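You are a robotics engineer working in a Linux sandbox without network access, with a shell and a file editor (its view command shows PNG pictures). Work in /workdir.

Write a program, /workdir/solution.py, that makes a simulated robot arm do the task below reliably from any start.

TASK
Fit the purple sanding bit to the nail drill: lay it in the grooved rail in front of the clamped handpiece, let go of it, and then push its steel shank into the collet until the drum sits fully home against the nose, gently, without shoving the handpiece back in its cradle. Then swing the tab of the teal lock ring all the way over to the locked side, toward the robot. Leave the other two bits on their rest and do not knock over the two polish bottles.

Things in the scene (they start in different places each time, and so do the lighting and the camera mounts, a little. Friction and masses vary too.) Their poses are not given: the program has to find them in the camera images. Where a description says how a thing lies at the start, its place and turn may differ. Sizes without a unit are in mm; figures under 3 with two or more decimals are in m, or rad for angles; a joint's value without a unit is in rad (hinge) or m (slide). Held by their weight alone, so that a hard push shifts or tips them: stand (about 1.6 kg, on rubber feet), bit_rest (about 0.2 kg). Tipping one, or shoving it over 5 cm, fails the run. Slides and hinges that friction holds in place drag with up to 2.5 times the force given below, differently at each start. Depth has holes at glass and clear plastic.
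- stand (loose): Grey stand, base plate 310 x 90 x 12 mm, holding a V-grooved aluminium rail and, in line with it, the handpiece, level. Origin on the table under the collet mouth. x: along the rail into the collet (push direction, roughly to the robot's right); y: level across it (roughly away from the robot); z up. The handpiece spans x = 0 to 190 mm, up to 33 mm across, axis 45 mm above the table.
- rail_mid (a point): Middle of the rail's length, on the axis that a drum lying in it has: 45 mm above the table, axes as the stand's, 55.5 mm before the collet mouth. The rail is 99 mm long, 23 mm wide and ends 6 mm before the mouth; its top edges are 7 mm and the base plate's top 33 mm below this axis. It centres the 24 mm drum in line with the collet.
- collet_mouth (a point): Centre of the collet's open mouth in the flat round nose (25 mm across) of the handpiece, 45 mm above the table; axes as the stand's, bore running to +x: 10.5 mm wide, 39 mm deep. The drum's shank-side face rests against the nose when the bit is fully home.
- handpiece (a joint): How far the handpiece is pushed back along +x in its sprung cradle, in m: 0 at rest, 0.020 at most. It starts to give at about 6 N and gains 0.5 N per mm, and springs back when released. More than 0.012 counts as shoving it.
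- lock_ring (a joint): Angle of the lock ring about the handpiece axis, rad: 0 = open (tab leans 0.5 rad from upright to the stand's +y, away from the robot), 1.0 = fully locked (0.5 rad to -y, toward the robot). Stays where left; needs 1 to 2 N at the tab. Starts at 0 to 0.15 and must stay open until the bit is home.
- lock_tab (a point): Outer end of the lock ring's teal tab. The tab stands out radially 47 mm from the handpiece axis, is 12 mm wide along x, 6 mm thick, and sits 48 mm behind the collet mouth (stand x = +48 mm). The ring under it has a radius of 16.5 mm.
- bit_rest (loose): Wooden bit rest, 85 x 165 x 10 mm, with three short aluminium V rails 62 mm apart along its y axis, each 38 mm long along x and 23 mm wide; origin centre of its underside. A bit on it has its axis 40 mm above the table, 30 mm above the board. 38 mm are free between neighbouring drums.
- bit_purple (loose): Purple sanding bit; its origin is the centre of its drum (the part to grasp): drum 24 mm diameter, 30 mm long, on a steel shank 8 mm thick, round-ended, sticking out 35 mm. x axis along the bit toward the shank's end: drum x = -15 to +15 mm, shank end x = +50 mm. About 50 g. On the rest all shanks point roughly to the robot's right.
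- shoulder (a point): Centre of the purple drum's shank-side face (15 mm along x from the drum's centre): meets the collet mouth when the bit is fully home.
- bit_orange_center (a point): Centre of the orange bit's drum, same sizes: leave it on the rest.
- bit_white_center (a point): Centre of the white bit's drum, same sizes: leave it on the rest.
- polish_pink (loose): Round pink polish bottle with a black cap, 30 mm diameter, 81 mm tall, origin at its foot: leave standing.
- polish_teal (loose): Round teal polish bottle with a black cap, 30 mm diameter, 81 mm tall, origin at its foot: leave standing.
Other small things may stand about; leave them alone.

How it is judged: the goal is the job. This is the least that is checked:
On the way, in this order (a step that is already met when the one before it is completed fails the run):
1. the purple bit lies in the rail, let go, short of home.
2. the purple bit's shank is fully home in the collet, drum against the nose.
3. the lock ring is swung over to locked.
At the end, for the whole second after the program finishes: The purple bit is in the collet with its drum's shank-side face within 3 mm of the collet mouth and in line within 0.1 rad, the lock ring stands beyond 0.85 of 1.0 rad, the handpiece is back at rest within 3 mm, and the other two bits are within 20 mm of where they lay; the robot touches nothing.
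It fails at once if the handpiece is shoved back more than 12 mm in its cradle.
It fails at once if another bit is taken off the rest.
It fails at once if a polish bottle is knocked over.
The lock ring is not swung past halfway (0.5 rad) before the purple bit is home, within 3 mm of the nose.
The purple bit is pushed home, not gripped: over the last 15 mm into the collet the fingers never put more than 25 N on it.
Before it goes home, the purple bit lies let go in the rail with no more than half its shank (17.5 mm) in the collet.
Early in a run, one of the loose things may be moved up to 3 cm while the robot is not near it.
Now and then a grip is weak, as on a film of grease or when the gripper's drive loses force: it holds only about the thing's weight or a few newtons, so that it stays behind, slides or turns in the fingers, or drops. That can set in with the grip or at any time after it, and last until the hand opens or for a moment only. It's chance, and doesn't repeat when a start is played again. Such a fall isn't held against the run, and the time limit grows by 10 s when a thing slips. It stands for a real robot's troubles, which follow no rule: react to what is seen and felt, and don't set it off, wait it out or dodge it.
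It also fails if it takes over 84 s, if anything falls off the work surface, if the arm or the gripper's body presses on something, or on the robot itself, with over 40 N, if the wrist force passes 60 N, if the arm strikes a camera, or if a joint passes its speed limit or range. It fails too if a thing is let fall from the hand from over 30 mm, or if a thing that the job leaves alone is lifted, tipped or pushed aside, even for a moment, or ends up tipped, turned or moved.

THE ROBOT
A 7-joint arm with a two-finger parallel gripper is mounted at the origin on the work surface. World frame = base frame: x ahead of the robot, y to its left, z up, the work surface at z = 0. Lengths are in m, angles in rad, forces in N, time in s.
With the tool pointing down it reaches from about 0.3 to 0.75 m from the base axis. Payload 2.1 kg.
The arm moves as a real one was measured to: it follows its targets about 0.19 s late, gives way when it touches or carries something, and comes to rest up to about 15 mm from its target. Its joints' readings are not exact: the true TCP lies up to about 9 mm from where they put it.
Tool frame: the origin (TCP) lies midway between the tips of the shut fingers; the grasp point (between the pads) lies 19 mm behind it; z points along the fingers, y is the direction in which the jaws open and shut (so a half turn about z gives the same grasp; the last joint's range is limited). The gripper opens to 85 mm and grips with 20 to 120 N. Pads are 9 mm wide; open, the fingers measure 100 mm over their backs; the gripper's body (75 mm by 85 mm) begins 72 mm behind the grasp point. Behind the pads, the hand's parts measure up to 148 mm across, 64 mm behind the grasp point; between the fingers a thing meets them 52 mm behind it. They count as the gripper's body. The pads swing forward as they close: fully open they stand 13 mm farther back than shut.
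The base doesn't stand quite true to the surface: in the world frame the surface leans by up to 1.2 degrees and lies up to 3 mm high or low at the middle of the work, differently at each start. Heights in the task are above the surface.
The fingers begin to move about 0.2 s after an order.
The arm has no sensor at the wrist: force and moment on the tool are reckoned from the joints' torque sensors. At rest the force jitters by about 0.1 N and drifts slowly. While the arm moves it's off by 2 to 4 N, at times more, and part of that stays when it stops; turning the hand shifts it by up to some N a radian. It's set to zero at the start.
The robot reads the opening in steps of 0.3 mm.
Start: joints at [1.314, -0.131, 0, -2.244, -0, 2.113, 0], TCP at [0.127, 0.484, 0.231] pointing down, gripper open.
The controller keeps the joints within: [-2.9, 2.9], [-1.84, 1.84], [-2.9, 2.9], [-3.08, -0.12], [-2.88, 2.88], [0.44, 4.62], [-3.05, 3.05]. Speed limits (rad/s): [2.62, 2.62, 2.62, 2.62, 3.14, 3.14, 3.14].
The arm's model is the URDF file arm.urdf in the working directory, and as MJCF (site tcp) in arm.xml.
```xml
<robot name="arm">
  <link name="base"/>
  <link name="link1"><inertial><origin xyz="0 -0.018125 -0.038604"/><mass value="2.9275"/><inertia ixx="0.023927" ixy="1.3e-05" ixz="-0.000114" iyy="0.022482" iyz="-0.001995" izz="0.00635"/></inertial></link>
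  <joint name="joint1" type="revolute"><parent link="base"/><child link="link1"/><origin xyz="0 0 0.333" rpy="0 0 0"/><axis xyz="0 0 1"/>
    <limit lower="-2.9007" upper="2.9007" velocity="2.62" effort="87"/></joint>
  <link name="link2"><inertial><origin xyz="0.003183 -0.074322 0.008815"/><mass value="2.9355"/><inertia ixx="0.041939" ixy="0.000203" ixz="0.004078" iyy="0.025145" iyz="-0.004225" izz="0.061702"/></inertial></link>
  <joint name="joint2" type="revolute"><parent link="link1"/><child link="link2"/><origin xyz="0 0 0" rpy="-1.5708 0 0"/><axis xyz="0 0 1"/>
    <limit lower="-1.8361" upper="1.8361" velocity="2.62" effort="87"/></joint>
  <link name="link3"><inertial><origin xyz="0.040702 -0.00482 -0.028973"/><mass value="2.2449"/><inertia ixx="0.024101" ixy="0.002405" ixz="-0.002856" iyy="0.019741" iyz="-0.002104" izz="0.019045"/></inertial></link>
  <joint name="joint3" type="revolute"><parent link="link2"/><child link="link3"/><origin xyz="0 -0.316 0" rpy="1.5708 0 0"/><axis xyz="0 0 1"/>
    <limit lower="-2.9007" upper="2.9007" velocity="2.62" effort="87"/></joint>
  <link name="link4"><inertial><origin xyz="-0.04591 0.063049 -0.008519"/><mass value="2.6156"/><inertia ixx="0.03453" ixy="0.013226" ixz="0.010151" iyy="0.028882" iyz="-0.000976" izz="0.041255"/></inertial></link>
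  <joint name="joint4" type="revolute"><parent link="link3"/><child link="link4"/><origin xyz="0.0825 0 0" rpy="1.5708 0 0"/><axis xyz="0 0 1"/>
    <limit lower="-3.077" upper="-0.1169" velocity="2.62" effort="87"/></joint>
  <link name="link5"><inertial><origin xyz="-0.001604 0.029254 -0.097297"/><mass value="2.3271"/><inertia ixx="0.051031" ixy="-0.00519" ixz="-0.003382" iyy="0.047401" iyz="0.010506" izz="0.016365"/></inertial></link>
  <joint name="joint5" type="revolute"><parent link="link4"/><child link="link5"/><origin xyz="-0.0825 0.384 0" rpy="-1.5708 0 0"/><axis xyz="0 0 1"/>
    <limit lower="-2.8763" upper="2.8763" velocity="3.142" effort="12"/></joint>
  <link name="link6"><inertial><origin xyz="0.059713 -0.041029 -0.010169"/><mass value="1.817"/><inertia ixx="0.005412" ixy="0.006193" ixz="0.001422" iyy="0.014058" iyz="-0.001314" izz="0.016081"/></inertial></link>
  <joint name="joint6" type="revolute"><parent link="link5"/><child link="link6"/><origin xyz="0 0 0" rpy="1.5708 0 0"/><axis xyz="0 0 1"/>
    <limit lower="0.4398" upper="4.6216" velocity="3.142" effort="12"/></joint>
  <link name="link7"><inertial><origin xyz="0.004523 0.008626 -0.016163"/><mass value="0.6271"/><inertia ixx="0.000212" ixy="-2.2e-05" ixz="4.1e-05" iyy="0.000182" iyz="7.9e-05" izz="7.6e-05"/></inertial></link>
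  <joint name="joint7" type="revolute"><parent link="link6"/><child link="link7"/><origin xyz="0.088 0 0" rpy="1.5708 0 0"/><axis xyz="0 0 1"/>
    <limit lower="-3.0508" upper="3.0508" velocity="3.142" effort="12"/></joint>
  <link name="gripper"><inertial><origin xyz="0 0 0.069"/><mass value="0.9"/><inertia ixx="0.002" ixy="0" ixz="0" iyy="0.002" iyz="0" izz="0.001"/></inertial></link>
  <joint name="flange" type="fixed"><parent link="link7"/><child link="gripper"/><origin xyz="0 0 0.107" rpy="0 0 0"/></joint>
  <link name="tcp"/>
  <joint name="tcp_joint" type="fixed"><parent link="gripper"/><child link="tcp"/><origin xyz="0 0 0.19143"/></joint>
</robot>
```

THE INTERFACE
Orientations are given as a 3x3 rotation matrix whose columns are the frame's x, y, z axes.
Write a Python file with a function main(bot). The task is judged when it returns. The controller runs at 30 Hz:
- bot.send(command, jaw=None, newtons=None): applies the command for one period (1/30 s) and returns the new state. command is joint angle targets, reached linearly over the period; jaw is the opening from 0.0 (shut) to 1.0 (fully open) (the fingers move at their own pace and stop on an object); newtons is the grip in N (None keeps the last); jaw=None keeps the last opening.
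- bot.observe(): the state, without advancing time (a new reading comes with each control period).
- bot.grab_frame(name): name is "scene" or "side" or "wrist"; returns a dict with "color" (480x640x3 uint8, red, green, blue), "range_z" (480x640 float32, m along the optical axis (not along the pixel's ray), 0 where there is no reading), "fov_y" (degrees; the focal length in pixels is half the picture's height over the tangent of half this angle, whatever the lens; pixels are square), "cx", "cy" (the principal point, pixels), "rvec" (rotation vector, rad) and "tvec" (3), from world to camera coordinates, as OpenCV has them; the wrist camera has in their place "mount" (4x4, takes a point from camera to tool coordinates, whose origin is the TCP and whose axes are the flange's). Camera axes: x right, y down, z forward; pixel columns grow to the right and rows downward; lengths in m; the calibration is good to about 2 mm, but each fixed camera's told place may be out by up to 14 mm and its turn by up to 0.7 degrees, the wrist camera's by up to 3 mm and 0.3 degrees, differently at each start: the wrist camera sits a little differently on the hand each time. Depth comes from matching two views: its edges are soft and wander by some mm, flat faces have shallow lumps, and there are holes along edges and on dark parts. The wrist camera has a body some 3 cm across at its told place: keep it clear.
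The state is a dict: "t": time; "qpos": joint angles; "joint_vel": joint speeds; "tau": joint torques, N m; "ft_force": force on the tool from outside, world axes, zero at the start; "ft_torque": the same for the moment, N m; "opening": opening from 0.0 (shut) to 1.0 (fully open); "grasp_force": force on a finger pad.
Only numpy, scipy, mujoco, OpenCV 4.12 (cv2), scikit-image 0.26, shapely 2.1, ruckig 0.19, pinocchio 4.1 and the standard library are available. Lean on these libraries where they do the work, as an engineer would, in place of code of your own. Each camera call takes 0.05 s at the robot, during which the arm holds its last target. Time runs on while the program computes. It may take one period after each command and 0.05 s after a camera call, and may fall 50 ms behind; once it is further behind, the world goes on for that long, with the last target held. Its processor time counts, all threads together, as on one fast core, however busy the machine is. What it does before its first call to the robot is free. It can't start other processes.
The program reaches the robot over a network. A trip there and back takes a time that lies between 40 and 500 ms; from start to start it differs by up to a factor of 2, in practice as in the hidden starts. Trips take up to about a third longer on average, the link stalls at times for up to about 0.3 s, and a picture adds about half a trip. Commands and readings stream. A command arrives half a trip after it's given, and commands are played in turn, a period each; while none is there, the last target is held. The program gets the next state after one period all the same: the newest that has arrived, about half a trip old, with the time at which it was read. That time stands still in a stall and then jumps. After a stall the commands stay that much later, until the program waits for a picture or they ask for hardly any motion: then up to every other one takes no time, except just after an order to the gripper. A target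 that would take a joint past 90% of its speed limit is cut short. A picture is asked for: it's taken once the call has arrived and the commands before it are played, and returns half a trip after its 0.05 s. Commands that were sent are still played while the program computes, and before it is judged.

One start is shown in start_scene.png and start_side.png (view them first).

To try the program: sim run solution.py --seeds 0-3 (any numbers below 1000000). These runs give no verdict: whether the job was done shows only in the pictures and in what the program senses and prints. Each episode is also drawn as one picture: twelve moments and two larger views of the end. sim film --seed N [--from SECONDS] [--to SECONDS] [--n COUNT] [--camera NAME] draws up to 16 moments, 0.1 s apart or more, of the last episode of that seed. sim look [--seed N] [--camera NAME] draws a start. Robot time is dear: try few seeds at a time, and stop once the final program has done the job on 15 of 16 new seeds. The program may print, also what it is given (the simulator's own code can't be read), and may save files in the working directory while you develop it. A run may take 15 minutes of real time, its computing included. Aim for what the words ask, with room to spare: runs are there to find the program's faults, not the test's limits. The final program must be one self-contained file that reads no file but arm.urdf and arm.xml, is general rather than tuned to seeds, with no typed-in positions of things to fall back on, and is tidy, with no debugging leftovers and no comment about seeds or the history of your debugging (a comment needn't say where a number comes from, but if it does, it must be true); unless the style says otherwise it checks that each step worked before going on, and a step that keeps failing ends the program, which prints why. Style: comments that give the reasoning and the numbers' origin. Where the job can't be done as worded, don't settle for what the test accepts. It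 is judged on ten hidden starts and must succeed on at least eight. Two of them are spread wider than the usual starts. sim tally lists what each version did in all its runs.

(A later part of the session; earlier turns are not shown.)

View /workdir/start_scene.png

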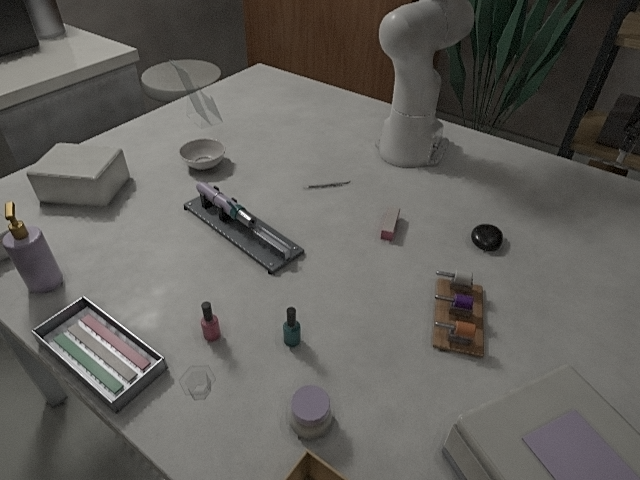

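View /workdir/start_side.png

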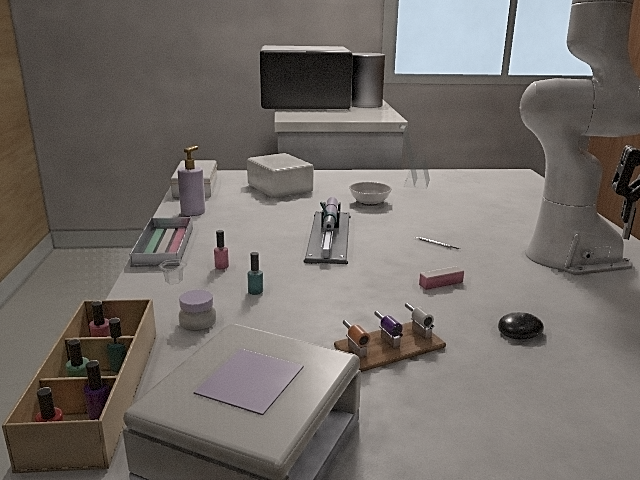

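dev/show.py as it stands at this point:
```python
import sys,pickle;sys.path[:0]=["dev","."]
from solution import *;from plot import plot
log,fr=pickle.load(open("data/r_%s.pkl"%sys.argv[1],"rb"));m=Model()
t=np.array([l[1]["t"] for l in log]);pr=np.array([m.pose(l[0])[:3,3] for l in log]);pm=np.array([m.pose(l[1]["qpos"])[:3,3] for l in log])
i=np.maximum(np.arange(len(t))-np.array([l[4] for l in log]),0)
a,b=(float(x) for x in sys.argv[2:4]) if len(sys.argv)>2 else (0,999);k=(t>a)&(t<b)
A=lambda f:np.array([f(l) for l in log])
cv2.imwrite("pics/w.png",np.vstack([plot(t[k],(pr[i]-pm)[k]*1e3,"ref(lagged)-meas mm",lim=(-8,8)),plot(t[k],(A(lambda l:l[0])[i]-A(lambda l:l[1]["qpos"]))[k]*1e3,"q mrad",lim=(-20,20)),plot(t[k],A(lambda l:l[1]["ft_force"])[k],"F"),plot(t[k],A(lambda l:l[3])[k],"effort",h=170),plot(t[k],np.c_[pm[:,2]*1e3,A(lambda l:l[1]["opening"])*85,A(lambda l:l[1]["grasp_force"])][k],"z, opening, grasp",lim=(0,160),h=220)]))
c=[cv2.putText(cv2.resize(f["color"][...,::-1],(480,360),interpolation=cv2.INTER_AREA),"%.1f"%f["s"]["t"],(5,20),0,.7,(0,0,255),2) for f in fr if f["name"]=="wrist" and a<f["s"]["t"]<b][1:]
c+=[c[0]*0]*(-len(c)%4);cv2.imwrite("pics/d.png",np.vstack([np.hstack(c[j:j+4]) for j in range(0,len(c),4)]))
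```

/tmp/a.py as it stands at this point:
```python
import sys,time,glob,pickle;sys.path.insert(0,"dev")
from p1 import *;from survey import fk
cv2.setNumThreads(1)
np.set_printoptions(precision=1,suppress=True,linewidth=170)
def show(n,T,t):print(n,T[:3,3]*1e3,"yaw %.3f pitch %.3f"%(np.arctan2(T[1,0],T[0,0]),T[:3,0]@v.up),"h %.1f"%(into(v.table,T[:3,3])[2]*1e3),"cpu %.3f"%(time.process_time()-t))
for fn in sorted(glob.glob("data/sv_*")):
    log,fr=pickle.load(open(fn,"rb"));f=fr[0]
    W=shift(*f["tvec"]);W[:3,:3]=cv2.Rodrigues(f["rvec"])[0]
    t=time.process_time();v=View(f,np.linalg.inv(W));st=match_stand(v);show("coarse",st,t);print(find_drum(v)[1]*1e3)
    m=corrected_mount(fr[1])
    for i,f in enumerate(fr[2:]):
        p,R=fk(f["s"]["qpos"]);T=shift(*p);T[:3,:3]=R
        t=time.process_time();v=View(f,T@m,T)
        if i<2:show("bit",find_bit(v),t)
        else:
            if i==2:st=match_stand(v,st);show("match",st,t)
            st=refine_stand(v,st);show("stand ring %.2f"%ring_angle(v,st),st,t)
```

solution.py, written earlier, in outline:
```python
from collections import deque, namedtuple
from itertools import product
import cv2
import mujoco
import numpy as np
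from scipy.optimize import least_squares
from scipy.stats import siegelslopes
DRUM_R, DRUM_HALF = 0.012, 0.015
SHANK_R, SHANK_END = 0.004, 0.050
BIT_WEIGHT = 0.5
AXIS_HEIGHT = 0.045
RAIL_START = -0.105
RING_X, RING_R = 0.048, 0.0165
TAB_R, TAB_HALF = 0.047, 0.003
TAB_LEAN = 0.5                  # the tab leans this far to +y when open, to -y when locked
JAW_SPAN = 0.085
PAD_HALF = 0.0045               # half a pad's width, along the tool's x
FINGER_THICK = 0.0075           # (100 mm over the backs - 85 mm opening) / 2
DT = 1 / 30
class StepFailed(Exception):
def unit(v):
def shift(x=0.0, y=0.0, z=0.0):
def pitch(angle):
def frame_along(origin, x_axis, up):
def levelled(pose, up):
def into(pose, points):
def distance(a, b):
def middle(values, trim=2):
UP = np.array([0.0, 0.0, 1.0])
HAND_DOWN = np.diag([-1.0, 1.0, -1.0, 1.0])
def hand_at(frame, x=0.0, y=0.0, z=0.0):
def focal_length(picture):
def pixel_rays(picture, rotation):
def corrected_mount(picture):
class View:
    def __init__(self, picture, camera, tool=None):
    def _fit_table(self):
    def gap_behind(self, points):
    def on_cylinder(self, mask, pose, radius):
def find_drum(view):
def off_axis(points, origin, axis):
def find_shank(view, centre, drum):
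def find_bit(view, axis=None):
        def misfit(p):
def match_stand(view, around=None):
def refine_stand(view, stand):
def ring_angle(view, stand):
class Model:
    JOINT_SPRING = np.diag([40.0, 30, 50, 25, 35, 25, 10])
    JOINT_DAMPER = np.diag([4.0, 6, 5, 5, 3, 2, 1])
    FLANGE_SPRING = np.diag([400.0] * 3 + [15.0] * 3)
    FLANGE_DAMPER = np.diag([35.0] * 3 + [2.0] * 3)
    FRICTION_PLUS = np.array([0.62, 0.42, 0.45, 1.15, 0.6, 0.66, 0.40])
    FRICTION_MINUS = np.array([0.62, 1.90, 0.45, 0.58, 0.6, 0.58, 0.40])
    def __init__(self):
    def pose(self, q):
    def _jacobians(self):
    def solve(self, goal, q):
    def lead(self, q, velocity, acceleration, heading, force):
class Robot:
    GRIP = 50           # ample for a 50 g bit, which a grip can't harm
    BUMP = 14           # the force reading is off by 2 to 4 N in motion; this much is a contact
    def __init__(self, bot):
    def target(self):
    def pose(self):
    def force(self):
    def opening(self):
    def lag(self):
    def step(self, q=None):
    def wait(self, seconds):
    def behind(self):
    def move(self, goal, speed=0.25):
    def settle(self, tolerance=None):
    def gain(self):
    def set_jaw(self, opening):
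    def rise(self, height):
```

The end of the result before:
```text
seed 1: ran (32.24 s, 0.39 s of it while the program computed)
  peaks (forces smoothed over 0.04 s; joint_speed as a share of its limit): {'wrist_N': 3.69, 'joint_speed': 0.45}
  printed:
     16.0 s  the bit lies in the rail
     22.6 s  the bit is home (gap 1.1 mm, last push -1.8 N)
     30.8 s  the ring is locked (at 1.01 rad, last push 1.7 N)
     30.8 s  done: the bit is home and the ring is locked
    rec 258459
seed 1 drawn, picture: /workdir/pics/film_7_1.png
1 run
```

```bash
cd /workdir; python dev/show.py 258459
```

View /workdir/pics/d.png

View /workdir/pics/w.png

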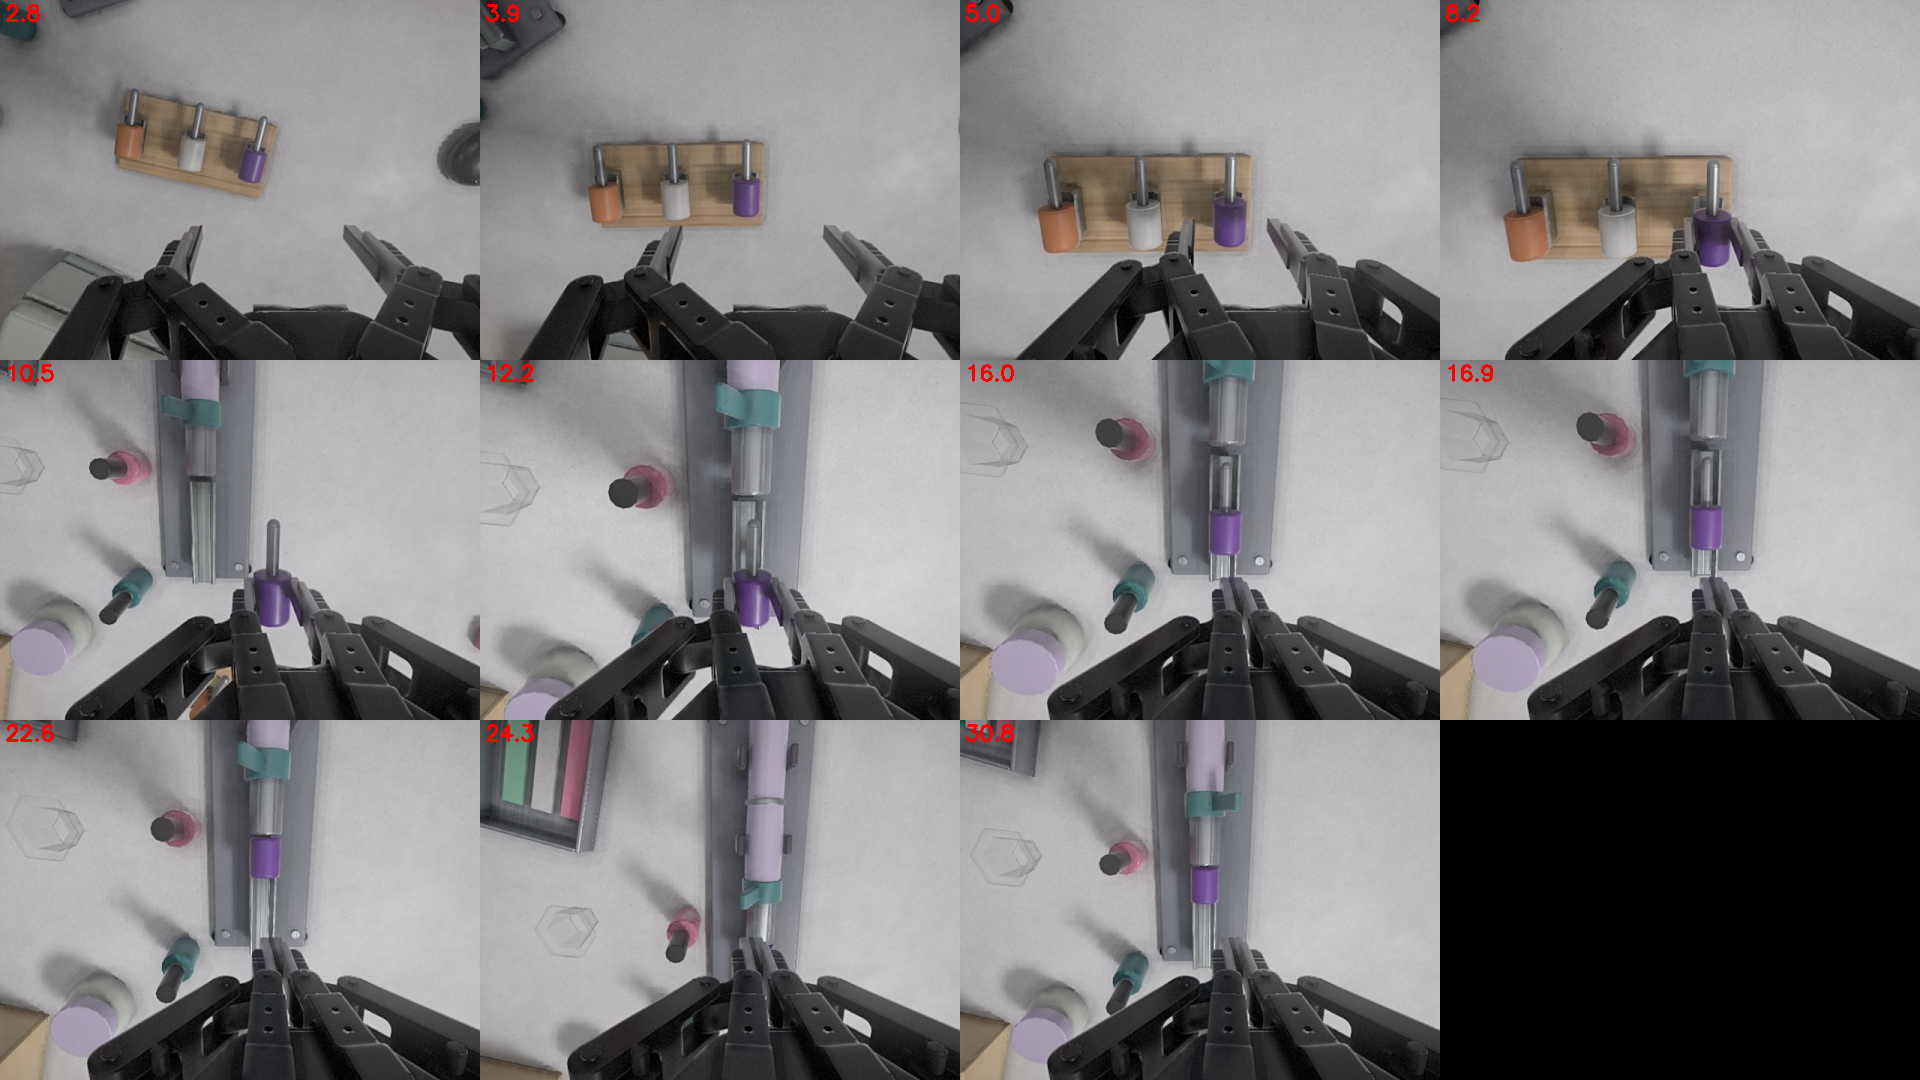

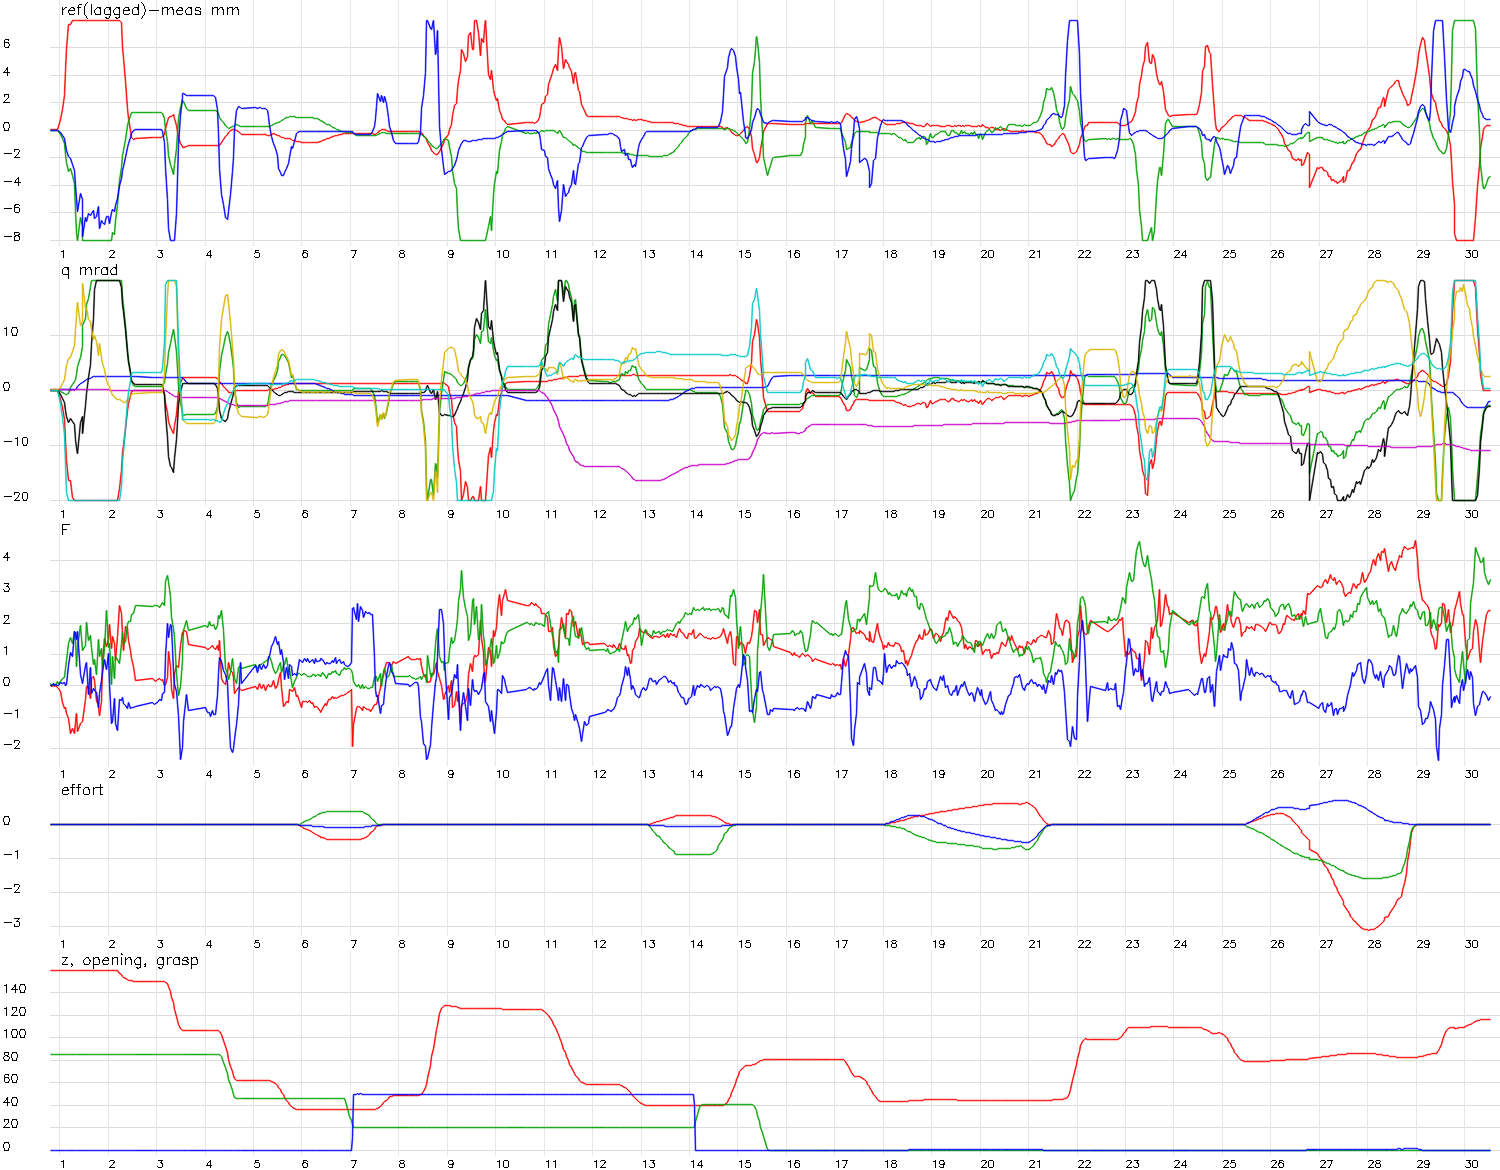

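```bash
cd /workdir; cat > dev/replay.py <<'E'
import sys,pickle;sys.path[:0]=["dev","."]
from solution import *
np.set_printoptions(precision=1,suppress=True,linewidth=190)
log,fr=pickle.load(open("data/r_%s.pkl"%sys.argv[1],"rb"));M=Model()
m=corrected_mount(fr[0]);print("mount fix",(m-fr[0]["mount"])[:3,3]*1e3,"lag",log[-1][4]);st=None;fine=False
for f in fr[1:]:
    if f["name"]!="wrist":
        W=shift(*f["tvec"]);W[:3,:3]=cv2.Rodrigues(f["rvec"])[0]
        if st is None:st=match_stand(View(f,np.linalg.inv(W)))
        continue
    T=M.pose(f["s"]["qpos"]);v=View(f,T@m,T);o="%5.1f open %.1f v %.3f "%(f["s"]["t"],f["s"]["opening"]*85,abs(f["s"]["joint_vel"]).max())
    try:
        b=find_bit(v);o+=f"bit {b[:3,3]*1e3} h {into(v.table,b[:3,3])[2]*1e3:.1f} tool {into(T,b[:3,3])*1e3} ax {b[:3,0]@T[:3,:3]*100}"
    except StepFailed as e:o+=str(e)
    if np.linalg.norm((T-st)[:2,3])<.13:
      try:
        st=refine_stand(v,st if fine else match_stand(v,st));fine=True
        ring = v.teal & v.valid;x, y, z = into(st, v.points[ring]).T
        ring[ring] = (abs(x - RING_X) < 0.03) & (np.hypot(y, z) < RING_R + 0.002)
        L=np.ptp(np.percentile(v.on_cylinder(ring, st, RING_R)[:, 0],[2,98]))
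        x,y,z=into(st,v.points[v.valid]).T;k=(abs(y)<5)&(z>6)&(z<14)&(abs(x)<12)
        o+=f" | stand {st[:3,3]*1e3} yaw {np.arctan2(st[1,0],st[0,0]):.3f} ringL {L*1e3:.1f} nose {np.percentile(x[k],2)*1e3 if k.any() else 99:.1f} ang {ring_angle(v,st):.2f}"
        o+=f" drum {into(st,find_bit(v,st[:3,0])[:3,3])*1e3}"
      except StepFailed as e:o+=" | "+str(e)
    print(o)
E
python dev/replay.py 258459
cat > /tmp/a.py <<'E'
import pickle,cv2,numpy as np
log,fr=pickle.load(open("data/r_258459.pkl","rb"));w=[f for f in fr if f["name"]=="wrist"]
cv2.imwrite("pics/d.png",np.hstack([cv2.resize(w[i]["color"][a:a+200,300:420,::-1],None,fx=4,fy=4,interpolation=cv2.INTER_CUBIC) for i,a in((5,180),(9,40),(11,70))]))
print([(round(l[1]["t"],2),round(l[1]["opening"]*85,1),round(l[1]["grasp_force"])) for l in log if 6.8<l[1]["t"]<7.3])
E
python /tmp/a.py; sim film --seed 1 --from 5.5 --to 29 --n 12 --camera side
```

View /workdir/pics/d.png

View /workdir/pics/film_7_1.png

```text
mount fix [-0.1 -2.3  0.3] lag 6
  2.8 open 85.1 v 0.001 bit [482.2 309.7  43.7] h 39.8 tool [-17.8   7.4 106.3] ax [-97.3 -23.2   1.5]
  3.9 open 85.1 v 0.002 bit [480.8 309.7  43.2] h 39.6 tool [ 0.7 -2.8 63.2] ax [-100.    1.   -0.]
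  5.0 open 46.0 v 0.002 bit [479.4 309.8  43.3] h 39.8 tool [ 5.  -1.8 18.4] ax [-100.     0.7    0.5]
  8.2 open 20.3 v 0.001 bit [479.2 310.   55.6] h 52.2 tool [ 4.8 -0.3 -6.9] ax [-100.     0.5    0. ]
 10.5 open 20.3 v 0.001 bit [594.7  87.1 132.4] h 130.5 tool [ 5.5 -4.3 -7.4] ax [-100.     0.5    0.3] | stand [670.   36.5  47.8] yaw -1.296 ringL 16.7 nose 99.0 ang 0.07 drum [-68.6 -58.4  85.6]
 12.2 open 20.3 v 0.001 bit [648.6  94.7  65.6] h 64.7 tool [ 5.5 -4.2 -7.3] ax [-100.     0.7    0.4] | stand [669.3  36.4  46.5] yaw -1.286 ringL 16.9 nose 99.0 ang 0.08 drum [-61.6  -3.5  19.7]
 16.0 open 0.0 v 0.001 bit [653.8  93.8  46.6] h 45.1 tool [-27.6   1.3  33.6] ax [-100.     0.4   -0. ] | stand [668.9  42.1  47. ] yaw -1.291 ringL 9.9 nose 99.0 ang 0.03 drum [-53.9  -0.3   0.1]
 16.9 open 0.0 v 0.001 bit [653.8  93.8  46.5] h 45.0 tool [-31.3   0.3  34.3] ax [-100.     0.5   -0.1] | the lock tab is not in the picture
 22.6 open 0.0 v 0.001 bit [665.7  50.2  47.7] h 46.0 tool [-52.1  -0.3  51.1] ax [-97.5  -8.4 -20.4] | stand [670.3  36.2  46.8] yaw -1.289 ringL 17.0 nose 99.0 ang 0.07 drum [-16.1  -0.3   0. ]
 24.3 open 0.0 v 0.001 the purple bit is not in the picture | stand [669.4  33.2  45.5] yaw -1.287 ringL 16.2 nose 99.0 ang 0.08 | the purple bit is not in the picture
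 30.8 open 0.0 v 0.001 bit [666.   49.8  47.7] h 46.0 tool [-27.2  15.9  68.6] ax [-97.4   5.9 -21.9] | stand [670.   35.5  46.9] yaw -1.292 ringL 16.5 nose 99.0 ang 1.01 drum [-16.2  -0.3   0.1]
[(6.82, 46.0, 0), (6.85, 46.0, 0), (6.88, 45.4, 0), (6.9, 43.5, 0), (6.95, 36.5, 0), (6.99, 30.2, 0), (7.02, 26.4, 0), (7.04, 22.9, 11), (7.08, 20.3, 50), (7.12, 20.3, 50), (7.15, 20.3, 50), (7.17, 20.3, 50), (7.21, 20.3, 50), (7.25, 20.3, 50), (7.28, 20.3, 50)]
picture: /workdir/pics/part_0_1.png
```

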